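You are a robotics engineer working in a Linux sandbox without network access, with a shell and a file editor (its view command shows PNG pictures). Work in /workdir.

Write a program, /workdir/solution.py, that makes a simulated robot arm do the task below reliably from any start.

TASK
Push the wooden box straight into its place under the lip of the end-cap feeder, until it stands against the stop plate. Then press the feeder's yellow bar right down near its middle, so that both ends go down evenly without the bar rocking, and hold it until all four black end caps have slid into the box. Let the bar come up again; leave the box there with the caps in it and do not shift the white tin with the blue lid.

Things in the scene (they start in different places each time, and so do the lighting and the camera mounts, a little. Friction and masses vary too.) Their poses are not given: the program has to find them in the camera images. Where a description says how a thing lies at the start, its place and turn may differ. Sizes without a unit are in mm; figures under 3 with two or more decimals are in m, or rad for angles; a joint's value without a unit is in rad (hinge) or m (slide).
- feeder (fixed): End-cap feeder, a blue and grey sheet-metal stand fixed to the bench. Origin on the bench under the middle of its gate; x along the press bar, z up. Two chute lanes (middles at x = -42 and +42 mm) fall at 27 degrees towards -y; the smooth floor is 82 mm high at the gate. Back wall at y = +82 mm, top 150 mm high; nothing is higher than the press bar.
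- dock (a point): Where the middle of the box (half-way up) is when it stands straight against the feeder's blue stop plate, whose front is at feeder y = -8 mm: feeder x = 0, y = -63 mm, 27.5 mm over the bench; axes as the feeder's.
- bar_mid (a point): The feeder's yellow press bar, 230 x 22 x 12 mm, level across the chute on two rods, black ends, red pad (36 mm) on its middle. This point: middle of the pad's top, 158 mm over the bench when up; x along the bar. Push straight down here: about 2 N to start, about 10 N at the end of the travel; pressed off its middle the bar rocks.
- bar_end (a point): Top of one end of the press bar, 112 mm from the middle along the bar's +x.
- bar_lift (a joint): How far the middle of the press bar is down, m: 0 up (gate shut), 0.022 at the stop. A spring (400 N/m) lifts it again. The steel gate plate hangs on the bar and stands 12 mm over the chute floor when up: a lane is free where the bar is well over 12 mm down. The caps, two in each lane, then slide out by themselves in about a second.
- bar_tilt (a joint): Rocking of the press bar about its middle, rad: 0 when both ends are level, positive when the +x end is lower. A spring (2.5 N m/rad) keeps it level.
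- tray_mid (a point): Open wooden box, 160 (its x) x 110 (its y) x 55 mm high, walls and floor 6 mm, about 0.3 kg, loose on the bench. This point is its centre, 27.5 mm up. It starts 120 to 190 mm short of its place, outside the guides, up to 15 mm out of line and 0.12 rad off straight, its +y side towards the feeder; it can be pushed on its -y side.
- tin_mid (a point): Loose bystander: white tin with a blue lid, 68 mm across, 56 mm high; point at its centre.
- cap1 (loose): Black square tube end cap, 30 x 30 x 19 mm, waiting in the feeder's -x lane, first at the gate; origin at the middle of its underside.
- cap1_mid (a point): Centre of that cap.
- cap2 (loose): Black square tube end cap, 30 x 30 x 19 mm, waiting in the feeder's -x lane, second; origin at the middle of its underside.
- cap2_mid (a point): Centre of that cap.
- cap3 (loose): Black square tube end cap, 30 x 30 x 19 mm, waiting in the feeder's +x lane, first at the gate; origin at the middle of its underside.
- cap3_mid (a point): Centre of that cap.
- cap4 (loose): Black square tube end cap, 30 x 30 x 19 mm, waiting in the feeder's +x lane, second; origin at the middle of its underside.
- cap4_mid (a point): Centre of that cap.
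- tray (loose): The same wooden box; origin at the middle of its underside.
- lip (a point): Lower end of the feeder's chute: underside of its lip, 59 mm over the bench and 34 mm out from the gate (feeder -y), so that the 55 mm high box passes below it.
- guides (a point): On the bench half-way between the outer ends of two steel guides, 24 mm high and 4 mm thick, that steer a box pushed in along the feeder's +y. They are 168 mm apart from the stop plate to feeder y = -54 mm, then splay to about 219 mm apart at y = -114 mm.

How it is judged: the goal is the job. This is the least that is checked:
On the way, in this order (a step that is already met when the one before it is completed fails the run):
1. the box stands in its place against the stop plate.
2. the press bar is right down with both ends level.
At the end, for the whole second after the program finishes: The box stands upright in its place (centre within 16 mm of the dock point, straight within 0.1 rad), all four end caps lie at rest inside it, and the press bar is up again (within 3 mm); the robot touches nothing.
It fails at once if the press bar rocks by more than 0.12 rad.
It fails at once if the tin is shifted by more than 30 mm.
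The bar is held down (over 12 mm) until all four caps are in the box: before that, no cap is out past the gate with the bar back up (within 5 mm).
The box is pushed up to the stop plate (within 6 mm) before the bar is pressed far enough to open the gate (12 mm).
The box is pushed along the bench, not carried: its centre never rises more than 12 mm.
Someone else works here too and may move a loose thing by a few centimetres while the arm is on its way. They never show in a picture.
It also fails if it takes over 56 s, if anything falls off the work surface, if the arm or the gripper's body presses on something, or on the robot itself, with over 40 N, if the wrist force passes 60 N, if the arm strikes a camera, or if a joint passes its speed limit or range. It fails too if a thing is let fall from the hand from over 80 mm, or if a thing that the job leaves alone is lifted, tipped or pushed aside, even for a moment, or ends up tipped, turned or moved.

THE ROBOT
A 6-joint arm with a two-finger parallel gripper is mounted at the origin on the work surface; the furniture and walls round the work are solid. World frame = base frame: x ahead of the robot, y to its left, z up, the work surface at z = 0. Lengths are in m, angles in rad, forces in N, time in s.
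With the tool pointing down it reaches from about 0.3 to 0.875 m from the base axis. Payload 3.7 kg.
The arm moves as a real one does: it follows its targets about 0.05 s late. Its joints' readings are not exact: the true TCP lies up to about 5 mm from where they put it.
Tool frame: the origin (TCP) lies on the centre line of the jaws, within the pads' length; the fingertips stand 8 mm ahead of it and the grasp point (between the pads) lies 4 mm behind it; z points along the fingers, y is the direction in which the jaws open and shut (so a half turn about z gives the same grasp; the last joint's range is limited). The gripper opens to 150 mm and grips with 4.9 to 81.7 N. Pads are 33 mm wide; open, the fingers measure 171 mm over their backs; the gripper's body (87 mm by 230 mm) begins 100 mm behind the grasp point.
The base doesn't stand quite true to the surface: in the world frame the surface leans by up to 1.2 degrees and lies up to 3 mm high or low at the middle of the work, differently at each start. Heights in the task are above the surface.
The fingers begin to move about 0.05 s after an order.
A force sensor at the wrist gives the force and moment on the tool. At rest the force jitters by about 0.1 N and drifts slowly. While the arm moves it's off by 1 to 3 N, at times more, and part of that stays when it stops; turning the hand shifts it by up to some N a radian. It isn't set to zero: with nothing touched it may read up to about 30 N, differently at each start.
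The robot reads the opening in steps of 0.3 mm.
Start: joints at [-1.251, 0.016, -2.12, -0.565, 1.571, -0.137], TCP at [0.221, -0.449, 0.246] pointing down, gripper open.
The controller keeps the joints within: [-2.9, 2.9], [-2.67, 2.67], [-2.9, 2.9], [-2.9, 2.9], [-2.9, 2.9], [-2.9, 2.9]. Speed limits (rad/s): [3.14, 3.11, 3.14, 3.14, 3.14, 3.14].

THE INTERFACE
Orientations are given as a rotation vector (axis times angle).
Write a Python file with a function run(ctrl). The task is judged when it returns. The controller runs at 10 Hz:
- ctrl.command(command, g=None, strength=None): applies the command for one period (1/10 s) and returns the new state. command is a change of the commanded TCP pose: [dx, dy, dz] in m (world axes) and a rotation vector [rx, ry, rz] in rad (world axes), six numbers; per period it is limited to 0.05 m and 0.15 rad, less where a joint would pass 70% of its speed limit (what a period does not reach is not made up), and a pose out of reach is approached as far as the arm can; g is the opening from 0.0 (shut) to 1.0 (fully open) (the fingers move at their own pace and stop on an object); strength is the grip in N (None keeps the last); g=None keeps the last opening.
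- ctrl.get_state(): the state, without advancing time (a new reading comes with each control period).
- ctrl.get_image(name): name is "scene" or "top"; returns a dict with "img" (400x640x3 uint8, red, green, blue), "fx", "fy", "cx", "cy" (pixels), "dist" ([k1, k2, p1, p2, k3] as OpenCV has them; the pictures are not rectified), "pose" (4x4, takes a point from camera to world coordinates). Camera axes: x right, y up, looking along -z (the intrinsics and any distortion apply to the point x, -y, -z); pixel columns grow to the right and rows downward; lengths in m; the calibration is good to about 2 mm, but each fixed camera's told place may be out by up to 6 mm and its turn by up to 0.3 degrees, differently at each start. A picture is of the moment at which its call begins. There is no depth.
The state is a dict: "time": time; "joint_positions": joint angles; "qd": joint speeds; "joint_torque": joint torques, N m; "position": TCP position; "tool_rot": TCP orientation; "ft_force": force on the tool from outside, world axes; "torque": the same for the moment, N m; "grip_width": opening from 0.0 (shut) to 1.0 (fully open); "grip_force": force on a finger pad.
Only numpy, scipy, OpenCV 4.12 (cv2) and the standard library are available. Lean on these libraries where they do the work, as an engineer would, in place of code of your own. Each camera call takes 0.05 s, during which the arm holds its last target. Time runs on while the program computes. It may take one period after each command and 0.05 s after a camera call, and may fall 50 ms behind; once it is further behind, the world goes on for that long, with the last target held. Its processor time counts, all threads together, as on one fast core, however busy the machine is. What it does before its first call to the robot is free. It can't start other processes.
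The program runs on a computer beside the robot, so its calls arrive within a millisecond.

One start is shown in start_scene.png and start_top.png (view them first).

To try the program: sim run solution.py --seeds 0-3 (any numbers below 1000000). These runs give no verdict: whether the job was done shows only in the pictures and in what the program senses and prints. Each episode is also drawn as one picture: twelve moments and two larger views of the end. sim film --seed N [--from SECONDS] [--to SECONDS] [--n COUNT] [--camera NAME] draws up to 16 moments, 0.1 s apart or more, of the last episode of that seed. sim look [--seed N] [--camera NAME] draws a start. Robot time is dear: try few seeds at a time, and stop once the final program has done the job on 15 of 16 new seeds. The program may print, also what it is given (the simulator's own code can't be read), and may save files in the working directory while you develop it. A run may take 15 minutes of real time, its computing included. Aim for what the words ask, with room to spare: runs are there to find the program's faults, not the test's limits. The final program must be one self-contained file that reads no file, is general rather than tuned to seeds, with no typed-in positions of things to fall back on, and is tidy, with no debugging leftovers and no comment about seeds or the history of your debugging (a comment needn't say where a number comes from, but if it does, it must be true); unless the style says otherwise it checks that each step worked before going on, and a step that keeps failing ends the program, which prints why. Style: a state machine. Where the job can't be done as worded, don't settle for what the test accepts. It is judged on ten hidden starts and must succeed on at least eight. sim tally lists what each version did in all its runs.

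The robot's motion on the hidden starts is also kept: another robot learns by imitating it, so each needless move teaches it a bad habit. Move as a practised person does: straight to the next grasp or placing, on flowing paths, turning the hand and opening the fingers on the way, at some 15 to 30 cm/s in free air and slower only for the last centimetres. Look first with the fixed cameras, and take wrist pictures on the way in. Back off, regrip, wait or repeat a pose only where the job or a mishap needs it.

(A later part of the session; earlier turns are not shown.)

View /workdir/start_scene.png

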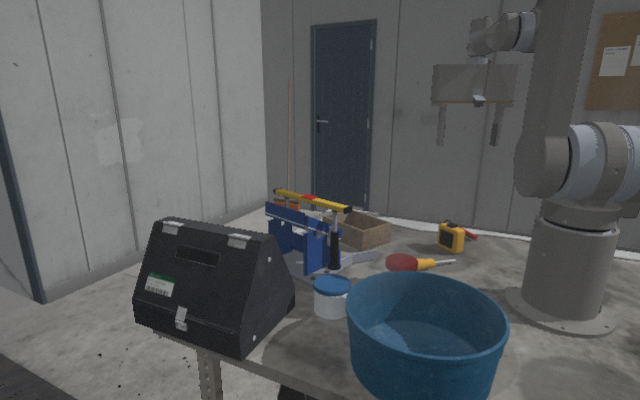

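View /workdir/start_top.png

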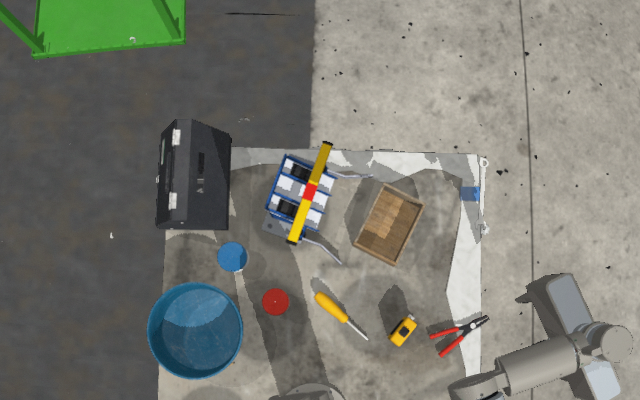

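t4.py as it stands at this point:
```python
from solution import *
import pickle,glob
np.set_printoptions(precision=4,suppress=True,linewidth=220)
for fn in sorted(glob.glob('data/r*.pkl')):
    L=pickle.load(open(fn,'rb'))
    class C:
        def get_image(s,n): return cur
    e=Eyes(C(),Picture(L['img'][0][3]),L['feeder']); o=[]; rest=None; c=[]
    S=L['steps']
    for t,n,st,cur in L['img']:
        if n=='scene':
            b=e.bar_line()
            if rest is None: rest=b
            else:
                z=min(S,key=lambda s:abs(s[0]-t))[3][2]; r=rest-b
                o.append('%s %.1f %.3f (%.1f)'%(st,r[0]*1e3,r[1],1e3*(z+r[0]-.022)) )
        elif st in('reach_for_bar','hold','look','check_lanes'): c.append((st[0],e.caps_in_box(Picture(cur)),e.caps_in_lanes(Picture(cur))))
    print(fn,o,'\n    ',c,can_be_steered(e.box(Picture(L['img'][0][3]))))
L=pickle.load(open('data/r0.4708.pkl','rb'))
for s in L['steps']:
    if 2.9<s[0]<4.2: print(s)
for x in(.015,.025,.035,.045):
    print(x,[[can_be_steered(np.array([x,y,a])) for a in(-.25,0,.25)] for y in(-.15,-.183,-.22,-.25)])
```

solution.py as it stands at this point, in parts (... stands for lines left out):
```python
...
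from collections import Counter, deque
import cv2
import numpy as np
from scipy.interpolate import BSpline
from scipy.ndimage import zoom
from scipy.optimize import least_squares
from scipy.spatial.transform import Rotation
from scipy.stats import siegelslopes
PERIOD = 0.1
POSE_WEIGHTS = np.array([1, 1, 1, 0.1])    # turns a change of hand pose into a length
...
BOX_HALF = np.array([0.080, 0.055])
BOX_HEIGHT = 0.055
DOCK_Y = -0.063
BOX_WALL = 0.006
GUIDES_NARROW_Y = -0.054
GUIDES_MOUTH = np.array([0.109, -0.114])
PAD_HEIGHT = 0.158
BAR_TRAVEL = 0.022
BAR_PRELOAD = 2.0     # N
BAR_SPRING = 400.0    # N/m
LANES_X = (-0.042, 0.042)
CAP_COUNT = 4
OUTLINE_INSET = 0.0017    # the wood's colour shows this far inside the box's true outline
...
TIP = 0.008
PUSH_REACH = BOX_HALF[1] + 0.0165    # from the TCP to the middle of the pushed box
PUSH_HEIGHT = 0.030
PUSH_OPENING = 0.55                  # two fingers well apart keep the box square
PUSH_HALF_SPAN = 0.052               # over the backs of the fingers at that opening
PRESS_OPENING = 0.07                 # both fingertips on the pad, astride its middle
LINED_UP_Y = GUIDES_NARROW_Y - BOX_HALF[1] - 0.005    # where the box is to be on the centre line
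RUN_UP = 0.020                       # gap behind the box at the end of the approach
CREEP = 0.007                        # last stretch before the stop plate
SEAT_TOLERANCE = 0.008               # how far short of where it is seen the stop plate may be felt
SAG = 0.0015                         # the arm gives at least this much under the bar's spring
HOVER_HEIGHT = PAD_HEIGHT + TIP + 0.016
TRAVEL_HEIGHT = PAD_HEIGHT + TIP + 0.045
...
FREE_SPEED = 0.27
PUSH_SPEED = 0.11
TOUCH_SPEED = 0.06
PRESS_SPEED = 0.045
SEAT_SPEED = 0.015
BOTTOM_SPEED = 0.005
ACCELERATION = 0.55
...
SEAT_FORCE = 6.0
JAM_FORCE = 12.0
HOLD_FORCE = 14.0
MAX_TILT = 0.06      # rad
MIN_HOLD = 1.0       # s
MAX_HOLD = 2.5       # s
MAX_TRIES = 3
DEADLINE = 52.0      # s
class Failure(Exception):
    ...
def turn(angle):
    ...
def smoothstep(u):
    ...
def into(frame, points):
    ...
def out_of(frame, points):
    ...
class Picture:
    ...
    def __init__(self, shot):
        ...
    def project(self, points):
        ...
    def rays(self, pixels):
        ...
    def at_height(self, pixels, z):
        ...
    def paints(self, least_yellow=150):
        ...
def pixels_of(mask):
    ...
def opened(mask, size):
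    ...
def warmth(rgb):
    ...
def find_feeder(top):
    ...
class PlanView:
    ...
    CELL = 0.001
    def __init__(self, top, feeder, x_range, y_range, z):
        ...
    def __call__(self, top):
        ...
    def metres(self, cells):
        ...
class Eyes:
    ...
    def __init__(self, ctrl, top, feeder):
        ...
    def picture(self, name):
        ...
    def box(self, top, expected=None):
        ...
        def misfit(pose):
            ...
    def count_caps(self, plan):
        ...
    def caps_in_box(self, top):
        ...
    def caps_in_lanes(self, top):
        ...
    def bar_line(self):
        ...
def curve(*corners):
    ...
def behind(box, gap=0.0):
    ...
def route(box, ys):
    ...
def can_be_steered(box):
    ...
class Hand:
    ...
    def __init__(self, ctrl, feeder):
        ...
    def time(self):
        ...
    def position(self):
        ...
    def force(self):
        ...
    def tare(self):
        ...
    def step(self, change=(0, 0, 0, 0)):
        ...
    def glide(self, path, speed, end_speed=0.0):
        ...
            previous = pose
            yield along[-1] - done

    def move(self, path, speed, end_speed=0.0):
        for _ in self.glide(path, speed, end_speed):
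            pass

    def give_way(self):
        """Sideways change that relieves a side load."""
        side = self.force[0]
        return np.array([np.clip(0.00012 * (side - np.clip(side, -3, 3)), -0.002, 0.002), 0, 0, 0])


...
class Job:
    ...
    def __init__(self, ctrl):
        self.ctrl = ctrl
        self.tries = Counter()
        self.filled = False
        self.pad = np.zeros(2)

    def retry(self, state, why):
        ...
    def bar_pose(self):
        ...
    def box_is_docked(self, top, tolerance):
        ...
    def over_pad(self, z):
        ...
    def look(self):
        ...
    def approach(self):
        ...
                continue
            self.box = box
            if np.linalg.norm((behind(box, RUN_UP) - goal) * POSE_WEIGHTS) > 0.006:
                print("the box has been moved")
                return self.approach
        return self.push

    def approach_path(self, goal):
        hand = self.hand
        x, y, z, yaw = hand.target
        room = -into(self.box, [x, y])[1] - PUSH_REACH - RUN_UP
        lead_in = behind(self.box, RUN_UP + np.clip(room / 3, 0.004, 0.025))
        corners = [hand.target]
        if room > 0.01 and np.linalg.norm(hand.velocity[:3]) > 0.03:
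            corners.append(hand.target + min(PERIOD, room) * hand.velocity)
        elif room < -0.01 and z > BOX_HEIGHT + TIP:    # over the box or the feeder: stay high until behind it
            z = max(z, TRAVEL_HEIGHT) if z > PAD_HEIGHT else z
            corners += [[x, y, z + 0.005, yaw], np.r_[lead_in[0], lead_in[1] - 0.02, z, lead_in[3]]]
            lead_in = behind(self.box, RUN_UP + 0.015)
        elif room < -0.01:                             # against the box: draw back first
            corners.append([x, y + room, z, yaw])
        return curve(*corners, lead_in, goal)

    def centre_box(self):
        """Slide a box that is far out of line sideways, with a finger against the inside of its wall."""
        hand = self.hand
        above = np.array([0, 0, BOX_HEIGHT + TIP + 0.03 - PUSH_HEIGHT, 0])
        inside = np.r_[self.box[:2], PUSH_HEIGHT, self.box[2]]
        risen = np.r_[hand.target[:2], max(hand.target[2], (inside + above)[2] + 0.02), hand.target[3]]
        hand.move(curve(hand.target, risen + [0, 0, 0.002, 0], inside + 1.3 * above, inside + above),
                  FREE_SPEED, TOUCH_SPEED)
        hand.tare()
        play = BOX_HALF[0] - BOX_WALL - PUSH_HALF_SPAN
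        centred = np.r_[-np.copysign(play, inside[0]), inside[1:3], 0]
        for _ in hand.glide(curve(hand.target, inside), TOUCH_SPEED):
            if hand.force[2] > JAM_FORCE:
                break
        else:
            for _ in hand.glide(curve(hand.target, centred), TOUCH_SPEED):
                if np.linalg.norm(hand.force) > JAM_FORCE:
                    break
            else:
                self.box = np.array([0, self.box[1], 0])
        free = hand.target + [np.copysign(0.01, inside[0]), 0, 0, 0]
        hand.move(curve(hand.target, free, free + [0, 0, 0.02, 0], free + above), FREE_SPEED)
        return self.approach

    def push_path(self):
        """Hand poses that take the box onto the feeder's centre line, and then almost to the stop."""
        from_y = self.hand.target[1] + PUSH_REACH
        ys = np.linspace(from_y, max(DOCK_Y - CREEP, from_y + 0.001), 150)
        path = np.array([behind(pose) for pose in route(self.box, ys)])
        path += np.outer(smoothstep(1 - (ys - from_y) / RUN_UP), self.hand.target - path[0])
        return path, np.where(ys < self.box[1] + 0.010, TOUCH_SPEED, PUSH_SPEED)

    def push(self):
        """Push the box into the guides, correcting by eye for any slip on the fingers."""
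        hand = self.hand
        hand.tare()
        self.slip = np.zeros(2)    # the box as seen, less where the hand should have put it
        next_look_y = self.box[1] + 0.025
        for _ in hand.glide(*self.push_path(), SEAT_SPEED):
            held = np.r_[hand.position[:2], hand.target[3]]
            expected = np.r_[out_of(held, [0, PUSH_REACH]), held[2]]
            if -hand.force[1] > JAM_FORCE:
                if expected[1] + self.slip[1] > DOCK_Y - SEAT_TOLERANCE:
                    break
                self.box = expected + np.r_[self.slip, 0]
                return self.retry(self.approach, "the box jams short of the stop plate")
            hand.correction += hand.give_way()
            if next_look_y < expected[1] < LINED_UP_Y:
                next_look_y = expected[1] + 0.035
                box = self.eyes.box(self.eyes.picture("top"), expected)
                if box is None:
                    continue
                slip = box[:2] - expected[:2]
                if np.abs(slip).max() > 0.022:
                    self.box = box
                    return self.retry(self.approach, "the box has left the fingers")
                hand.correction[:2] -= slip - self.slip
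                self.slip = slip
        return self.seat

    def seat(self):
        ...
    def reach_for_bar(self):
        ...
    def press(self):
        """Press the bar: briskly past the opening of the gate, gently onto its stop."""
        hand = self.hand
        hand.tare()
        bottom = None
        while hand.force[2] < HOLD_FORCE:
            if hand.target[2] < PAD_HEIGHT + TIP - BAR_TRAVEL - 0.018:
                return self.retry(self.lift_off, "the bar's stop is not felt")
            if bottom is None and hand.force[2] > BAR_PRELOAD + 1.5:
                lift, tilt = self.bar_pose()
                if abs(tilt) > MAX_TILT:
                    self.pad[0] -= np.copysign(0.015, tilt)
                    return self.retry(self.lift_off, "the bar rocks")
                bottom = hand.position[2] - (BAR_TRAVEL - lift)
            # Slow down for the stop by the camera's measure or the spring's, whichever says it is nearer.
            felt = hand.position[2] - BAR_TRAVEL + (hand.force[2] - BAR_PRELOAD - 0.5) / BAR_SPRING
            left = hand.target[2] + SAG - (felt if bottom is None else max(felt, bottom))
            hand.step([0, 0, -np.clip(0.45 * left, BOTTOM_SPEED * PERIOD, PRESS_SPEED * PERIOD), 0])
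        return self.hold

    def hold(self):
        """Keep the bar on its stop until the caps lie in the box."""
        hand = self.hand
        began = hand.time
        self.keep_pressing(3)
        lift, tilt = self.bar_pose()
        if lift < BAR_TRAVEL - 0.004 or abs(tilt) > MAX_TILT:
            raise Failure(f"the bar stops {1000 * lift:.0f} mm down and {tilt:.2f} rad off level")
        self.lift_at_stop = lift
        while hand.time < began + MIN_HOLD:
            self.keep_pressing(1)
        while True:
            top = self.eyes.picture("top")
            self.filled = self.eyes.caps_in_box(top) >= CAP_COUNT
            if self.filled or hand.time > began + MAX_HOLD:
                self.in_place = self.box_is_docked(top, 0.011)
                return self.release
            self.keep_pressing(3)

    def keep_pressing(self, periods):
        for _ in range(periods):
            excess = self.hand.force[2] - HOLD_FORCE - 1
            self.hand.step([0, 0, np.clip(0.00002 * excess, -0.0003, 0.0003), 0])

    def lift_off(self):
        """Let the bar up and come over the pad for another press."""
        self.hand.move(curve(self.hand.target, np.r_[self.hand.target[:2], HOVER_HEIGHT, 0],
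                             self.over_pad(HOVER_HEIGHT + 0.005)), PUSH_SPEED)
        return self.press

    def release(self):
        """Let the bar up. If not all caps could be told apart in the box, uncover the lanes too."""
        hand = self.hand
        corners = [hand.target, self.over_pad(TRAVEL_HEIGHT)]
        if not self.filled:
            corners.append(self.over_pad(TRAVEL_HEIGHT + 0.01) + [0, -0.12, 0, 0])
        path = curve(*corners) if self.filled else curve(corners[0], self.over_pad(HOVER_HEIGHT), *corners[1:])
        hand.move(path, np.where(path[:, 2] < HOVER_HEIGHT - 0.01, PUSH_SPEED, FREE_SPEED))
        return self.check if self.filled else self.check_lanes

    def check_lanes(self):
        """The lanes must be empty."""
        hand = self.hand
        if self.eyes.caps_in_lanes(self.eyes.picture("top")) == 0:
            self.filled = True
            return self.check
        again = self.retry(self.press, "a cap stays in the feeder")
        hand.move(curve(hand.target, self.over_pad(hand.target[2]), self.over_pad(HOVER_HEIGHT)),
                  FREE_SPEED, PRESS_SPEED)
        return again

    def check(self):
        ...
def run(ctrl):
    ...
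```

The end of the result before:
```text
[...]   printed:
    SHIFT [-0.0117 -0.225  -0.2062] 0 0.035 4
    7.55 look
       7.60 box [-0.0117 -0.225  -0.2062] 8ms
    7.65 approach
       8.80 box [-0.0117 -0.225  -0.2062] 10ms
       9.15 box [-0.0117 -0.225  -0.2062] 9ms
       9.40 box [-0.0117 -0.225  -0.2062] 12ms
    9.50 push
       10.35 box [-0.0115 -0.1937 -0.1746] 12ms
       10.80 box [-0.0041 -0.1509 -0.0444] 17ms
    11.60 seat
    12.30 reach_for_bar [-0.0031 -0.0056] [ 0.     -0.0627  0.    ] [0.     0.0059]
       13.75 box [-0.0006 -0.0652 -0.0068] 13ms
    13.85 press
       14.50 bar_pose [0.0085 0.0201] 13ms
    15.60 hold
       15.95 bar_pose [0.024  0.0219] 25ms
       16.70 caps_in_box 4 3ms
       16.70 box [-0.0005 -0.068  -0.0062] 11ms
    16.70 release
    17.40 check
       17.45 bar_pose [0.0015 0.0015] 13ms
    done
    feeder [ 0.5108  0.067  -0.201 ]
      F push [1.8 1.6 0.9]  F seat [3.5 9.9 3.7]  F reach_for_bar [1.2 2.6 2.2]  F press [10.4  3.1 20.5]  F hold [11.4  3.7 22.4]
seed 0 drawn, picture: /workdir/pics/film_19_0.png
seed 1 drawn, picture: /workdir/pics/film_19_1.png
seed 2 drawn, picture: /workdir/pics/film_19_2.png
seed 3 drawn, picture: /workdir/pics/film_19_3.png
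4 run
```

```bash
cd /workdir; python3 - <<'E'
s=open('solution.py').read()
def rep(a,b):
    global s
    assert s.count(a)==1,(a,s.count(a))
    s=s.replace(a,b)
a=s.index("    def hold(self):"); b=s.index("    def check_lanes(self):")
s=s[:a]+'''    def hold(self):
        """Keep the bar on its stop until the caps lie in the box."""
        hand = self.hand
        began = hand.time
        self.keep_pressing(3)
        self.lift_at_stop, tilt = self.bar_pose()
        while hand.time < began + MIN_HOLD:
            self.keep_pressing(1)
        while True:
            top = self.eyes.picture("top")
            self.filled = self.eyes.caps_in_box(top) >= CAP_COUNT
            if self.filled or hand.time > began + MAX_HOLD:
                break
            self.keep_pressing(3)
        if self.lift_at_stop < BAR_TRAVEL - 0.004 or abs(tilt) > MAX_TILT:
            return self.press_again("the bar does not go right down and level")
        self.in_place = self.box_is_docked(top, 0.011)
        return self.release

    def keep_pressing(self, periods):
        for _ in range(periods):
            excess = self.hand.force[2] - HOLD_FORCE
            self.hand.step([0, 0, np.clip(0.00002 * (excess - 1), -0.0003, 0.0003), 0])

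    def press_again(self, why):
        """Let the bar up and come over the pad for another try."""
        hand = self.hand
        hand.move(curve(hand.target, np.r_[hand.target[:2], HOVER_HEIGHT, 0], self.over_pad(HOVER_HEIGHT + 0.005)),
                  PUSH_SPEED)
        return self.retry(self.press, why)

    def release(self):
        """Let the bar up. If not all caps could be told apart in the box, uncover the lanes too."""
        corners = [self.hand.target, self.over_pad(HOVER_HEIGHT), self.over_pad(TRAVEL_HEIGHT)]
        if not self.filled:
            corners.append(self.over_pad(TRAVEL_HEIGHT + 0.01) + [0, -0.12, 0, 0])
        path = curve(*corners)
        self.hand.move(path, np.where(path[:, 2] < PAD_HEIGHT + TIP, PUSH_SPEED, FREE_SPEED))
        return self.check if self.filled else self.check_lanes

'''+s[b:]
rep('self.retry(self.lift_off, "the bar\'s stop is not felt")','self.press_again("the bar\'s stop is not felt")')
rep('self.retry(self.lift_off, "the bar rocks")','self.press_again("the bar rocks")')
a=s.index("    def centre_box(self):"); b=s.index("    def push_path(self):")
s=s[:a]+'''    def centre_box(self):
        """Slide a box that is far out of line sideways, with a finger against the inside of its wall."""
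        hand = self.hand
        inside = np.r_[self.box[:2], PUSH_HEIGHT, self.box[2]]
        rise = np.array([0, 0, BOX_HEIGHT + TIP + 0.03 - PUSH_HEIGHT, 0])
        clear = np.r_[hand.target[:2], max(hand.target[2], (inside + rise)[2]) + 0.02, hand.target[3]]
        hand.move(curve(hand.target, clear, inside + 1.3 * rise, inside + 0.8 * rise), FREE_SPEED, TOUCH_SPEED)
        hand.tare()
        side = np.sign(inside[0])
        centred = np.r_[-side * (BOX_HALF[0] - BOX_WALL - PUSH_HALF_SPAN), inside[1:3], 0]
        if hand.feel_along(curve(hand.target, inside)) and hand.feel_along(curve(hand.target, centred)):
            self.box = np.array([0, self.box[1], 0])
        free = hand.target + [0.01 * side, 0, 0, 0]
        hand.move(curve(hand.target, free, free + 0.3 * rise, free + rise), FREE_SPEED)
        return self.approach

'''+s[b:]
rep('''    def give_way(self):''','''    def feel_along(self, path):
        """Follow a path slowly; stops and returns False if something resists."""
        return all(np.linalg.norm(self.force) < JAM_FORCE for _ in self.glide(path, TOUCH_SPEED))

    def give_way(self):''')
rep('''        self.filled = False
        self.pad = np.zeros(2)
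''','''        self.eyes = self.hand = None
        self.box = None              # latest known pose of the box
        self.slip = np.zeros(2)      # the box as seen, less where the hand should have put it
        self.seated_y = DOCK_Y       # where the box was when the stop plate was felt
        self.pad = np.zeros(2)       # middle of the red pad by the arm's own measure
        self.bar_at_rest = self.lift_at_stop = None
        self.in_place = self.filled = False
''')
rep("        self.slip = np.zeros(2)    # the box as seen, less where the hand should have put it\n        next","        self.slip = np.zeros(2)\n        next")
rep("    def approach_path(self, goal):\n",'    def approach_path(self, goal):\n        """Path to the goal behind the box, which ends heading towards the box."""\n')
open('solution.py','w').write(s)
E
sed -i 's/ lift_off//' tail.py tail2.py; cat solution.py; python3 -m pyflakes solution.py
```

```text
"""Dock the wooden box under the end-cap feeder and fill it by pressing the bar.

The top camera finds the feeder, the box and the caps; the scene camera measures
the lift and tilt of the press bar; the wrist force finds the two hard stops.
Once the feeder is found, poses are in its frame: (x, y, yaw) for the box and
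(x, y, z, yaw) for the hand, which points down with its jaws along x at yaw 0.
"""
from collections import Counter, deque

import cv2
import numpy as np
from scipy.interpolate import BSpline
from scipy.ndimage import zoom
from scipy.optimize import least_squares
from scipy.spatial.transform import Rotation
from scipy.stats import siegelslopes

PERIOD = 0.1
POSE_WEIGHTS = np.array([1, 1, 1, 0.1])    # turns a change of hand pose into a length

# The things, m
BOX_HALF = np.array([0.080, 0.055])
BOX_HEIGHT = 0.055
DOCK_Y = -0.063
BOX_WALL = 0.006
GUIDES_NARROW_Y = -0.054
GUIDES_MOUTH = np.array([0.109, -0.114])
PAD_HEIGHT = 0.158
BAR_TRAVEL = 0.022
BAR_PRELOAD = 2.0     # N
BAR_SPRING = 400.0    # N/m
LANES_X = (-0.042, 0.042)
CAP_COUNT = 4
OUTLINE_INSET = 0.0017    # the wood's colour shows this far inside the box's true outline

# The hand, m (openings as a share of the full one)
TIP = 0.008
PUSH_REACH = BOX_HALF[1] + 0.0165    # from the TCP to the middle of the pushed box
PUSH_HEIGHT = 0.030
PUSH_OPENING = 0.55                  # two fingers well apart keep the box square
PUSH_HALF_SPAN = 0.052               # over the backs of the fingers at that opening
PRESS_OPENING = 0.07                 # both fingertips on the pad, astride its middle
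LINED_UP_Y = GUIDES_NARROW_Y - BOX_HALF[1] - 0.005    # where the box is to be on the centre line
RUN_UP = 0.020                       # gap behind the box at the end of the approach
CREEP = 0.007                        # last stretch before the stop plate
SEAT_TOLERANCE = 0.008               # how far short of where it is seen the stop plate may be felt
SAG = 0.0015                         # the arm gives at least this much under the bar's spring
HOVER_HEIGHT = PAD_HEIGHT + TIP + 0.016
TRAVEL_HEIGHT = PAD_HEIGHT + TIP + 0.045

# Speeds, m/s, and acceleration, m/s^2
FREE_SPEED = 0.27
PUSH_SPEED = 0.11
TOUCH_SPEED = 0.06
PRESS_SPEED = 0.045
SEAT_SPEED = 0.015
BOTTOM_SPEED = 0.005
ACCELERATION = 0.55

# Forces, N
SEAT_FORCE = 6.0
JAM_FORCE = 12.0
HOLD_FORCE = 14.0

MAX_TILT = 0.06      # rad
MIN_HOLD = 1.0       # s
MAX_HOLD = 2.5       # s
MAX_TRIES = 3
DEADLINE = 52.0      # s


class Failure(Exception):
    """The job cannot go on."""


def turn(angle):
    c, s = np.cos(angle), np.sin(angle)
    return np.array([[c, -s], [s, c]])


def smoothstep(u):
    u = np.clip(u, 0, 1)
    return u * u * (3 - 2 * u)


def into(frame, points):
    """Express plane points in the frame (x, y, yaw)."""
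    return (np.asarray(points) - frame[:2]) @ turn(frame[2])


def out_of(frame, points):
    """Take plane points out of the frame (x, y, yaw)."""
    return np.asarray(points) @ turn(frame[2]).T + frame[:2]


# ---------------------------------------------------------------- vision

class Picture:
    """A camera image with its geometry."""

    def __init__(self, shot):
        self.rgb = shot["img"]
        self.matrix = np.array([[shot["fx"], 0, shot["cx"]], [0, shot["fy"], shot["cy"]], [0, 0, 1.0]])
        self.dist = np.asarray(shot["dist"], float)
        pose = np.asarray(shot["pose"], float)
        self.axes = pose[:3, :3] * [1, -1, -1]
        self.eye = pose[:3, 3]

    def project(self, points):
        seen = (points - self.eye) @ self.axes
        return cv2.projectPoints(seen, np.zeros(3), np.zeros(3), self.matrix, self.dist)[0][:, 0]

    def rays(self, pixels):
        flat = cv2.undistortPoints(pixels.reshape(-1, 1, 2).astype(float), self.matrix, self.dist)[:, 0]
        return np.c_[flat, np.ones(len(flat))] @ self.axes.T

    def at_height(self, pixels, z):
        rays = self.rays(pixels)
        return (self.eye + rays * (z - self.eye[2]) / rays[:, 2:])[:, :2]

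    def paints(self, least_yellow=150):
        """Masks of the feeder's yellow (from the given saturation on), red and blue."""
        hue, sat, val = cv2.split(cv2.cvtColor(self.rgb, cv2.COLOR_RGB2HSV))
        vivid = (sat > 130) & (val > 50)
        return ((sat > least_yellow) & (val > 50) & (hue > 18) & (hue < 40),
                vivid & ((hue < 9) | (hue > 170)),
                vivid & (hue > 100) & (hue < 125))


def pixels_of(mask):
    return np.argwhere(mask)[:, ::-1]


def opened(mask, size):
    disc = cv2.getStructuringElement(cv2.MORPH_ELLIPSE, (size, size))
    return cv2.morphologyEx(mask.astype(np.uint8), cv2.MORPH_OPEN, disc)


def warmth(rgb):
    """Red-to-blue balance, which tells wood from bench in light and in shade."""
    red, _, blue = cv2.split(rgb.astype(np.float32))
    return (red - blue) / (red + blue + 10)


def find_feeder(top):
    """World (x, y, yaw) of the feeder, from its yellow bar with the red pad; or None."""
    yellow, red, blue = top.paints()
    painted = cv2.morphologyEx((yellow | red).astype(np.uint8), cv2.MORPH_CLOSE, np.ones((3, 3), np.uint8))
    count, labels, stats, _ = cv2.connectedComponentsWithStats(painted)
    for label in range(1, count):
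        if stats[label, cv2.CC_STAT_AREA] < 400:
            continue
        pixels = pixels_of(labels == label)
        points = top.at_height(pixels, PAD_HEIGHT)
        _, spread, axes = np.linalg.svd(points - points.mean(0), full_matrices=False)
        length, width = spread * np.sqrt(12 / len(points))
        on_pad = red[pixels[:, 1], pixels[:, 0]]
        if not (0.19 < length < 0.25 and 0.015 < width < 0.032 and 0.08 < on_pad.mean() < 0.3):
            continue
        feeder = np.r_[points[on_pad].mean(0), np.arctan2(axes[0, 1], axes[0, 0])]
        # Most of the blue stand lies on the bar's +y side.
        stand = into(feeder, top.at_height(pixels_of(blue), 0.12))
        if stand[(np.abs(stand) < 0.1).all(1), 1].sum() < 0:
            feeder[2] -= np.copysign(np.pi, feeder[2])
        return feeder
    return None


class PlanView:
    """Resamples top pictures to a level rectangle in the feeder's frame, at 1 mm a cell."""

    CELL = 0.001

    def __init__(self, top, feeder, x_range, y_range, z):
        self.corner = np.array([x_range[0], y_range[0]])
        knots = np.stack(np.meshgrid(np.linspace(*x_range, 20), np.linspace(*y_range, 20)), -1)
        world = out_of(feeder, knots.reshape(-1, 2))
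        pixels = top.project(np.c_[world, np.full(len(world), z)]).reshape(knots.shape)
        scale = [(round(np.ptp(r) / self.CELL) + 1) / 20 for r in (y_range, x_range)]
        self.maps = [zoom(pixels[..., i], scale, order=1, mode="nearest").astype(np.float32) for i in (0, 1)]

    def __call__(self, top):
        return cv2.remap(top.rgb, *self.maps, cv2.INTER_LINEAR)

    def metres(self, cells):
        return self.corner + cells * self.CELL


class Eyes:
    """Measurements in the feeder's frame."""

    def __init__(self, ctrl, top, feeder):
        self.ctrl = ctrl
        self.feeder = feeder
        self.top_eye = np.r_[into(feeder, top.eye[:2]), top.eye[2]]
        self.bench_view = PlanView(top, feeder, (-0.17, 0.17), (-0.38, -0.045), BOX_HEIGHT)
        self.box_view = PlanView(top, feeder, (-0.082, 0.082), (-0.130, -0.030), 0.02)
        self.lane_views = [PlanView(top, feeder, (x - 0.02, x + 0.02), (-0.04, 0.075), 0.11) for x in LANES_X]
        bench = self.bench_view(top)
        self.wood_warmth = np.percentile(warmth(bench), 55) + 0.05
        self.black = 0.53 * np.median(bench.max(2))

    def picture(self, name):
        return Picture(self.ctrl.get_image(name))

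    def box(self, top, expected=None):
        """Pose of the box, fitted to what shows of its outline; or None."""
        warm = cv2.GaussianBlur(warmth(self.bench_view(top)), (0, 0), 1.0)
        wood = opened((warm > self.wood_warmth) & (warm < 0.6), 5)
        contours, _ = cv2.findContours(wood, cv2.RETR_EXTERNAL, cv2.CHAIN_APPROX_NONE)
        contour = max(contours, key=cv2.contourArea, default=None)
        if contour is None or cv2.contourArea(contour) < 2500:
            return None
        hull = cv2.convexHull(contour)
        cells = contour[::3, 0]
        # The edges of whatever hides the box are dents in its outline.
        outer = np.array([cv2.pointPolygonTest(hull, (float(u), float(v)), True) < 2.5 for u, v in cells])
        outline = self.bench_view.metres(cells[outer & (cells[:, 1] < len(wood) - 3)])

        def misfit(pose):
            # Walls that face the camera widen the outline beyond the rim.
            local = into(pose, outline)
            eye, shrink = into(pose, self.top_eye[:2]), BOX_HEIGHT / self.top_eye[2]
            high = np.maximum(BOX_HALF, BOX_HALF + shrink * (eye - BOX_HALF))
            low = np.minimum(-BOX_HALF, -BOX_HALF + shrink * (eye + BOX_HALF))
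            return 1000 * (np.maximum(local - high, low - local).max(1) + OUTLINE_INSET)

        centre, _, degrees = cv2.minAreaRect(hull)
        guesses = [np.r_[self.bench_view.metres(np.array(centre)), np.radians((degrees + 45) % 90 - 45)]]
        if expected is not None:
            guesses.append(expected)
        fit = min((least_squares(misfit, guess, loss="arctan", f_scale=3, x_scale=[1, 1, 12], max_nfev=15)
                   for guess in guesses), key=lambda result: result.cost)
        return fit.x if np.count_nonzero(np.abs(fit.fun) < 2.5) > 45 else None

    def count_caps(self, plan):
        """Number of cap-sized black patches that fit side by side in a plan view."""
        black = (plan.max(2) < self.black) & (warmth(plan) < self.wood_warmth - 0.03)
        black = cv2.morphologyEx(black.astype(np.uint8), cv2.MORPH_CLOSE, np.ones((3, 3), np.uint8))
        depth = cv2.distanceTransform(np.pad(black, 1), cv2.DIST_L2, 5)
        count = 0
        while depth.max() > 6:
            cv2.circle(depth, cv2.minMaxLoc(depth)[3], 20, 0, -1)
            count += 1
        return count

    def caps_in_box(self, top):
        return self.count_caps(self.box_view(top))

    def caps_in_lanes(self, top):
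        return sum(self.count_caps(view(top)) for view in self.lane_views)

    def bar_line(self):
        """Height and slope of the bar's upper edge as the scene camera sees it."""
        scene = self.picture("scene")
        red, green, blue = cv2.split(scene.rgb.astype(np.float32))
        yellowness = np.minimum(red, green) - blue
        # Cutting at half the local strength keeps the edge in place in light and in shade.
        solid = yellowness > 0.5 * cv2.dilate(yellowness, np.ones((5, 1), np.uint8))
        pixels = pixels_of(solid & scene.paints(least_yellow=70)[0])    # glare pales the bar's top
        if len(pixels):
            rays = scene.rays(pixels)
            along = rays[:, :2] @ turn(self.feeder[2])
            eye = into(self.feeder, scene.eye[:2])
            reach = -eye[1] / along[:, 1]
            x, z = eye[0] + reach * along[:, 0], scene.eye[2] + reach * rays[:, 2]
            on_bar = np.flatnonzero((np.abs(x) > 0.03) & (np.abs(x) < 0.1) & (np.abs(z - 0.15) < 0.035))
            edge = on_bar[np.unique(pixels[on_bar, 0], return_index=True)[1]]
            x, z = x[edge], z[edge]
            if min(np.count_nonzero(x < 0), np.count_nonzero(x > 0)) >= 5:
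                slope, height = siegelslopes(z, x)
                near = np.abs(z - height - slope * x) < 0.003
                return np.polyfit(x[near], z[near], 1)[::-1]
        raise Failure("the scene camera does not see the press bar")


# ---------------------------------------------------------------- motion

def curve(*corners):
    """Dense path along a polygon of hand poses, its corners rounded."""
    degree = min(2, len(corners) - 1)
    knots = np.r_[np.zeros(degree), np.linspace(0, 1, len(corners) - degree + 1), np.ones(degree)]
    return BSpline(knots, np.array(corners, float), degree)(np.linspace(0, 1, 150))


def behind(box, gap=0.0):
    """Hand pose that pushes the box, or stands `gap` behind it."""
    return np.r_[out_of(box, [0, -PUSH_REACH - gap]), PUSH_HEIGHT, box[2]]


def route(box, ys):
    """Poses of the box at the given ys as it is steered onto the feeder's centre line."""
    x, y, yaw = box
    lined_up_y = max(LINED_UP_Y, y + 0.04)
    share = smoothstep((lined_up_y - ys) / (lined_up_y - y))
    return np.c_[x * share, ys, yaw * share]


def can_be_steered(box):
    """Whether a push from behind gets the box between the ends of the guides."""
    if abs(box[0]) > 0.45 * max(LINED_UP_Y - box[1], 0.04):
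        return False
    front = np.concatenate([out_of(pose, BOX_HALF * [[-1, 1], [1, 1]])
                            for pose in route(box, np.linspace(box[1], DOCK_Y, 60))])
    return bool(np.all(np.abs(front[front[:, 1] > GUIDES_MOUTH[1] - 0.003, 0]) < GUIDES_MOUTH[0] - 0.005))


class Hand:
    """Moves the hand in the feeder's frame and reads its force there."""

    def __init__(self, ctrl, feeder):
        self.ctrl = ctrl
        self.feeder = feeder
        self.state = ctrl.get_state()
        jaws = Rotation.from_rotvec(self.state["tool_rot"]).apply([0, 1, 0])
        yaw = (np.arctan2(jaws[1], jaws[0]) - feeder[2] + np.pi / 2) % np.pi - np.pi / 2
        self.target = np.r_[self.position, yaw]
        self.velocity = np.zeros(4)
        self.correction = np.zeros(4)    # still to be blended into the path being followed
        self.opening = None
        self.readings = deque([self.state["ft_force"]], maxlen=5)
        self.tare()

    @property
    def time(self):
        return self.state["time"]

    @property
    def position(self):
        return np.r_[into(self.feeder, self.state["position"][:2]), self.state["position"][2]]

    @property
    def force(self):
        force = self.state["ft_force"] - self.zero
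        return np.r_[force[:2] @ turn(self.feeder[2]), force[2]]

    def tare(self):
        self.zero = np.median(self.readings, axis=0)

    def step(self, change=(0, 0, 0, 0)):
        if self.time > DEADLINE:
            raise Failure("out of time")
        change = np.asarray(change, float)
        self.target = self.target + change
        self.velocity = change / PERIOD
        command = np.r_[turn(self.feeder[2]) @ change[:2], change[2], 0, 0, change[3]]
        self.state = self.ctrl.command(command, g=self.opening)
        self.readings.append(self.state["ft_force"])

    def glide(self, path, speed, end_speed=0.0):
        """Follow a path, easing for its bends and its end; yields the length left after each period.

        `speed` is one limit or one for each point. With an end speed, the last
        fraction of a period is left to the next move, so that the two join smoothly.
        """
        legs = np.diff(path, axis=0) * POSE_WEIGHTS
        lengths = np.linalg.norm(legs, axis=1) + 1e-9
        along = np.r_[0, np.cumsum(lengths)]
        bend = np.linalg.norm(np.diff(legs / lengths[:, None], axis=0), axis=1) / lengths[1:]
        limit = np.minimum(speed, np.r_[np.inf, np.sqrt(2 * ACCELERATION / (bend + 1e-9)), end_speed])
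        braking = limit ** 2 + 2 * ACCELERATION * along
        limit = np.sqrt(np.minimum.accumulate(braking[::-1])[::-1] - 2 * ACCELERATION * along + 1e-12)
        pace = max(0.0, self.velocity[:3] @ legs[0, :3] / lengths[0])
        done, previous = 0.0, path[0]
        self.correction = np.zeros(4)
        while along[-1] - done > max(end_speed * PERIOD, 1e-6):
            paces = np.linspace(SEAT_SPEED, pace + ACCELERATION * PERIOD, 100)
            pace = paces[paces <= np.interp(done + paces * PERIOD / 2, along, limit)].max(initial=SEAT_SPEED)
            done = min(done + pace * PERIOD, along[-1])
            pose = np.array([np.interp(done, along, column) for column in path.T])
            blend = np.clip(self.correction, -0.002, 0.002)
            self.correction = self.correction - blend
            self.step(pose - previous + blend)
            previous = pose
            yield along[-1] - done

    def move(self, path, speed, end_speed=0.0):
        for _ in self.glide(path, speed, end_speed):
            pass

    def feel_along(self, path):
        """Follow a path slowly; stops and returns False if something resists."""
        return all(np.linalg.norm(self.force) < JAM_FORCE for _ in self.glide(path, TOUCH_SPEED))

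    def give_way(self):
        """Sideways change that relieves a side load."""
        side = self.force[0]
        return np.array([np.clip(0.00012 * (side - np.clip(side, -3, 3)), -0.002, 0.002), 0, 0, 0])


# ---------------------------------------------------------------- the job

class Job:
    """State machine: each state is a method that returns the next state, or None at the end."""

    def __init__(self, ctrl):
        self.ctrl = ctrl
        self.tries = Counter()
        self.eyes = self.hand = None
        self.box = None              # latest known pose of the box
        self.slip = np.zeros(2)      # the box as seen, less where the hand should have put it
        self.seated_y = DOCK_Y       # where the box was when the stop plate was felt
        self.pad = np.zeros(2)       # middle of the red pad by the arm's own measure
        self.bar_at_rest = self.lift_at_stop = None
        self.in_place = self.filled = False

    def retry(self, state, why):
        self.tries[why] += 1
        if self.tries[why] >= MAX_TRIES:
            raise Failure(why)
        print(f"trying again: {why}")
        return state

    def bar_pose(self):
        """Lift and tilt of the press bar."""
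        return self.bar_at_rest - self.eyes.bar_line()

    def box_is_docked(self, top, tolerance):
        box = self.eyes.box(top, self.box)
        if box is None:
            return False
        self.box = box
        return box[1] > self.seated_y - tolerance and abs(box[0]) < 0.012 and abs(box[2]) < 0.08

    def over_pad(self, z):
        return np.r_[self.pad, z, 0]

    def look(self):
        """Find the feeder and the box."""
        top = Picture(self.ctrl.get_image("top"))
        feeder = find_feeder(top)
        if feeder is None:
            return self.retry(self.look, "the feeder is not to be seen")
        self.eyes = Eyes(self.ctrl, top, feeder)
        self.box = self.eyes.box(top)
        if self.box is None:
            return self.retry(self.look, "the box is not to be seen")
        self.bar_at_rest = self.eyes.bar_line()
        self.hand = Hand(self.ctrl, feeder)
        return self.approach

    def approach(self):
        """Swoop in behind the box, and change course if it is moved meanwhile."""
        hand = self.hand
        hand.opening = PUSH_OPENING
        if not can_be_steered(self.box):
            return self.retry(self.centre_box, "the box is too far out of line for the guides")
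        goal = behind(self.box, RUN_UP)
        looks = [0.15, 0.07, 0.016]
        for left in hand.glide(self.approach_path(goal), FREE_SPEED, TOUCH_SPEED):
            if not looks or left > looks[0]:
                continue
            looks = [distance for distance in looks if distance < left]
            box = self.eyes.box(self.eyes.picture("top"), self.box)
            if box is None:
                continue
            self.box = box
            if np.linalg.norm((behind(box, RUN_UP) - goal) * POSE_WEIGHTS) > 0.006:
                print("the box has been moved")
                return self.approach
        return self.push

    def approach_path(self, goal):
        """Path to the goal behind the box, which ends heading towards the box."""
        hand = self.hand
        x, y, z, yaw = hand.target
        room = -into(self.box, [x, y])[1] - PUSH_REACH - RUN_UP
        lead_in = behind(self.box, RUN_UP + np.clip(room / 3, 0.004, 0.025))
        corners = [hand.target]
        if room > 0.01 and np.linalg.norm(hand.velocity[:3]) > 0.03:
            corners.append(hand.target + min(PERIOD, room) * hand.velocity)
        elif room < -0.01 and z > BOX_HEIGHT + TIP:    # over the box or the feeder: stay high until behind it
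            z = max(z, TRAVEL_HEIGHT) if z > PAD_HEIGHT else z
            corners += [[x, y, z + 0.005, yaw], np.r_[lead_in[0], lead_in[1] - 0.02, z, lead_in[3]]]
            lead_in = behind(self.box, RUN_UP + 0.015)
        elif room < -0.01:                             # against the box: draw back first
            corners.append([x, y + room, z, yaw])
        return curve(*corners, lead_in, goal)

    def centre_box(self):
        """Slide a box that is far out of line sideways, with a finger against the inside of its wall."""
        hand = self.hand
        inside = np.r_[self.box[:2], PUSH_HEIGHT, self.box[2]]
        rise = np.array([0, 0, BOX_HEIGHT + TIP + 0.03 - PUSH_HEIGHT, 0])
        clear = np.r_[hand.target[:2], max(hand.target[2], (inside + rise)[2]) + 0.02, hand.target[3]]
        hand.move(curve(hand.target, clear, inside + 1.3 * rise, inside + 0.8 * rise), FREE_SPEED, TOUCH_SPEED)
        hand.tare()
        side = np.sign(inside[0])
        centred = np.r_[-side * (BOX_HALF[0] - BOX_WALL - PUSH_HALF_SPAN), inside[1:3], 0]
        if hand.feel_along(curve(hand.target, inside)) and hand.feel_along(curve(hand.target, centred)):
            self.box = np.array([0, self.box[1], 0])
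        free = hand.target + [0.01 * side, 0, 0, 0]
        hand.move(curve(hand.target, free, free + 0.3 * rise, free + rise), FREE_SPEED)
        return self.approach

    def push_path(self):
        """Hand poses that take the box onto the feeder's centre line, and then almost to the stop."""
        from_y = self.hand.target[1] + PUSH_REACH
        ys = np.linspace(from_y, max(DOCK_Y - CREEP, from_y + 0.001), 150)
        path = np.array([behind(pose) for pose in route(self.box, ys)])
        path += np.outer(smoothstep(1 - (ys - from_y) / RUN_UP), self.hand.target - path[0])
        return path, np.where(ys < self.box[1] + 0.010, TOUCH_SPEED, PUSH_SPEED)

    def push(self):
        """Push the box into the guides, correcting by eye for any slip on the fingers."""
        hand = self.hand
        hand.tare()
        self.slip = np.zeros(2)
        next_look_y = self.box[1] + 0.025
        for _ in hand.glide(*self.push_path(), SEAT_SPEED):
            held = np.r_[hand.position[:2], hand.target[3]]
            expected = np.r_[out_of(held, [0, PUSH_REACH]), held[2]]
            if -hand.force[1] > JAM_FORCE:
                if expected[1] + self.slip[1] > DOCK_Y - SEAT_TOLERANCE:
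                    break
                self.box = expected + np.r_[self.slip, 0]
                return self.retry(self.approach, "the box jams short of the stop plate")
            hand.correction += hand.give_way()
            if next_look_y < expected[1] < LINED_UP_Y:
                next_look_y = expected[1] + 0.035
                box = self.eyes.box(self.eyes.picture("top"), expected)
                if box is None:
                    continue
                slip = box[:2] - expected[:2]
                if np.abs(slip).max() > 0.022:
                    self.box = box
                    return self.retry(self.approach, "the box has left the fingers")
                hand.correction[:2] -= slip - self.slip
                self.slip = slip
        return self.seat

    def seat(self):
        """Creep on until the stop plate is felt."""
        hand = self.hand
        reach = PUSH_REACH + self.slip[1]
        while -hand.force[1] < SEAT_FORCE and hand.position[1] + reach < DOCK_Y + 0.025:
            hand.step(hand.give_way() + [0, SEAT_SPEED * PERIOD, 0, 0])
        self.box = np.array([0, hand.position[1] + reach, 0])
        if -hand.force[1] < SEAT_FORCE:
            return self.retry(self.approach, "the stop plate is not felt")
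        if self.box[1] < DOCK_Y - SEAT_TOLERANCE:
            return self.retry(self.approach, "the box jams short of the stop plate")
        self.seated_y = min(self.box[1], DOCK_Y)
        # The stop plate shows where the feeder is by the arm's own measure.
        self.pad[1] = hand.position[1] + PUSH_REACH - DOCK_Y
        return self.reach_for_bar

    def reach_for_bar(self):
        """Come clear of the box, so as not to drag it, and arc over to the red pad."""
        hand = self.hand
        clear = hand.target + [0, -0.014, 0, 0]
        apex = TRAVEL_HEIGHT + 0.005
        path = curve(hand.target, clear, clear + [0, -0.002, 0.06, 0], [0, clear[1] + 0.03, apex, 0],
                     self.over_pad(apex), self.over_pad(HOVER_HEIGHT))
        docked = None
        for left in hand.glide(path, FREE_SPEED, 0 if self.filled else PRESS_SPEED):
            if hand.position[2] > BOX_HEIGHT + TIP:
                hand.opening = PRESS_OPENING
            if docked is None and left < 0.014:
                docked = self.box_is_docked(self.eyes.picture("top"), 0.006)
        if not docked:
            return self.retry(self.approach, "the box is not against the stop plate")
        self.in_place = True
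        return self.check if self.filled else self.press

    def press(self):
        """Press the bar: briskly past the opening of the gate, gently onto its stop."""
        hand = self.hand
        hand.tare()
        bottom = None
        while hand.force[2] < HOLD_FORCE:
            if hand.target[2] < PAD_HEIGHT + TIP - BAR_TRAVEL - 0.018:
                return self.press_again("the bar's stop is not felt")
            if bottom is None and hand.force[2] > BAR_PRELOAD + 1.5:
                lift, tilt = self.bar_pose()
                if abs(tilt) > MAX_TILT:
                    self.pad[0] -= np.copysign(0.015, tilt)
                    return self.press_again("the bar rocks")
                bottom = hand.position[2] - (BAR_TRAVEL - lift)
            # Slow down for the stop by the camera's measure or the spring's, whichever says it is nearer.
            felt = hand.position[2] - BAR_TRAVEL + (hand.force[2] - BAR_PRELOAD - 0.5) / BAR_SPRING
            left = hand.target[2] + SAG - (felt if bottom is None else max(felt, bottom))
            hand.step([0, 0, -np.clip(0.45 * left, BOTTOM_SPEED * PERIOD, PRESS_SPEED * PERIOD), 0])
        return self.hold

    def hold(self):
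        """Keep the bar on its stop until the caps lie in the box."""
        hand = self.hand
        began = hand.time
        self.keep_pressing(3)
        self.lift_at_stop, tilt = self.bar_pose()
        while hand.time < began + MIN_HOLD:
            self.keep_pressing(1)
        while True:
            top = self.eyes.picture("top")
            self.filled = self.eyes.caps_in_box(top) >= CAP_COUNT
            if self.filled or hand.time > began + MAX_HOLD:
                break
            self.keep_pressing(3)
        if self.lift_at_stop < BAR_TRAVEL - 0.004 or abs(tilt) > MAX_TILT:
            return self.press_again("the bar does not go right down and level")
        self.in_place = self.box_is_docked(top, 0.011)
        return self.release

    def keep_pressing(self, periods):
        for _ in range(periods):
            excess = self.hand.force[2] - HOLD_FORCE
            self.hand.step([0, 0, np.clip(0.00002 * (excess - 1), -0.0003, 0.0003), 0])

    def press_again(self, why):
        """Let the bar up and come over the pad for another try."""
        hand = self.hand
        hand.move(curve(hand.target, np.r_[hand.target[:2], HOVER_HEIGHT, 0], self.over_pad(HOVER_HEIGHT + 0.005)),
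                  PUSH_SPEED)
        return self.retry(self.press, why)

    def release(self):
        """Let the bar up. If not all caps could be told apart in the box, uncover the lanes too."""
        corners = [self.hand.target, self.over_pad(HOVER_HEIGHT), self.over_pad(TRAVEL_HEIGHT)]
        if not self.filled:
            corners.append(self.over_pad(TRAVEL_HEIGHT + 0.01) + [0, -0.12, 0, 0])
        path = curve(*corners)
        self.hand.move(path, np.where(path[:, 2] < PAD_HEIGHT + TIP, PUSH_SPEED, FREE_SPEED))
        return self.check if self.filled else self.check_lanes

    def check_lanes(self):
        """The lanes must be empty."""
        hand = self.hand
        if self.eyes.caps_in_lanes(self.eyes.picture("top")) == 0:
            self.filled = True
            return self.check
        again = self.retry(self.press, "a cap stays in the feeder")
        hand.move(curve(hand.target, self.over_pad(hand.target[2]), self.over_pad(HOVER_HEIGHT)),
                  FREE_SPEED, PRESS_SPEED)
        return again

    def check(self):
        """The bar must be up, and the box still in its place."""
        lift, _ = self.bar_pose()
        if self.lift_at_stop - lift < BAR_TRAVEL - 0.003:
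            self.hand.step()
            return self.retry(self.check, "the bar does not come up")
        if not self.in_place:
            return self.retry(self.approach, "the box has left its place")
        return None


def run(ctrl):
    job = Job(ctrl)
    state = job.look
    try:
        while state is not None:
            state = state()
        print("done")
    except Failure as failure:
        print(f"gave up in state '{state.__name__}': {failure}")
```

```bash
cd /workdir; python3 - <<'E'
s=open('solution.py').read()
def rep(a,b):
    global s
    assert s.count(a)==1,(a,s.count(a))
    s=s.replace(a,b)
rep('''    def count_caps(self, plan):
        """Number of cap-sized black patches that fit side by side in a plan view."""''','''    def count_caps(self, plan, least_width):
        """Number of black patches, at least so many mm wide and a cap apart, in a plan view."""''')
rep("depth.max() > 6:","depth.max() > least_width / 2:")
rep("self.count_caps(self.box_view(top))","self.count_caps(self.box_view(top), 12)")
rep("        return sum(self.count_caps(view(top)) for","        # The bar hides half of a cap that waits at the gate.\n        return sum(self.count_caps(view(top), 8) for")
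rep("DOCK_Y = -0.063\nBOX_WALL = 0.006\n","BOX_WALL = 0.006\nDOCK_Y = -0.063\n")
rep('''            excess = self.hand.force[2] - HOLD_FORCE
            self.hand.step([0, 0, np.clip(0.00002 * (excess - 1), -0.0003, 0.0003), 0])''','''            excess = self.hand.force[2] - HOLD_FORCE
            self.hand.step([0, 0, np.clip(0.00002 * excess, -0.0003, 0.0003), 0])''')
open('solution.py','w').write(s)
E
python3 t4.py | grep "('c'"; sim run solution.py --seeds 100-107
```

```text
     [('l', 0, 4), ('r', 0, 1), ('h', 3, 0), ('h', 3, 0), ('h', 3, 0), ('h', 3, 0), ('h', 3, 0), ('c', 1, 0)] True
     [('l', 0, 4), ('r', 0, 3), ('h', 4, 0), ('h', 4, 0), ('h', 4, 0), ('h', 4, 0), ('h', 4, 0), ('c', 4, 0), ('r', 3, 2)] True
seed 100: ran (12.6 s)
  peaks (forces smoothed over 0.04 s; joint_speed as a share of its limit): {'wrist_N': 27.67, 'joint_speed': 0.43}
  printed:
    done
seed 101: ran (10.3 s)
  peaks (forces smoothed over 0.04 s; joint_speed as a share of its limit): {'wrist_N': 23.27, 'joint_speed': 0.39}
  printed:
    done
seed 102: ran (10.7 s)
  peaks (forces smoothed over 0.04 s; joint_speed as a share of its limit): {'wrist_N': 27.28, 'joint_speed': 0.38}
  printed:
    done
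seed 103: ran (10.95 s)
  peaks (forces smoothed over 0.04 s; joint_speed as a share of its limit): {'wrist_N': 26.44, 'joint_speed': 0.47}
  printed:
    done
seed 104: ran (10.7 s)
  peaks (forces smoothed over 0.04 s; joint_speed as a share of its limit): {'wrist_N': 22.65, 'joint_speed': 0.44}
  printed:
    done
seed 105: ran (10.45 s)
  peaks (forces smoothed over 0.04 s; joint_speed as a share of its limit): {'wrist_N': 28.86, 'joint_speed': 0.43}
  printed:
    done
seed 106: ran (27.1 s)
  peaks (forces smoothed over 0.04 s; joint_speed as a share of its limit): {'wrist_N': 27.92, 'joint_speed': 0.39}
  printed:
    trying again: a cap stays in the feeder
    trying again: a cap stays in the feeder
    gave up in state 'check_lanes': a cap stays in the feeder
seed 107: ran (10.5 s)
  peaks (forces smoothed over 0.04 s; joint_speed as a share of its limit): {'wrist_N': 24.27, 'joint_speed': 0.42}
  printed:
    done
seed 100 drawn, picture: /workdir/pics/film_27_100.png
seed 101 drawn, picture: /workdir/pics/film_27_101.png
seed 102 drawn, picture: /workdir/pics/film_27_102.png
seed 103 drawn, picture: /workdir/pics/film_27_103.png
seed 104 drawn, picture: /workdir/pics/film_27_104.png
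seed 105 drawn, picture: /workdir/pics/film_27_105.png
seed 106 drawn, picture: /workdir/pics/film_27_106.png
seed 107 drawn, picture: /workdir/pics/film_27_107.png
8 run
```

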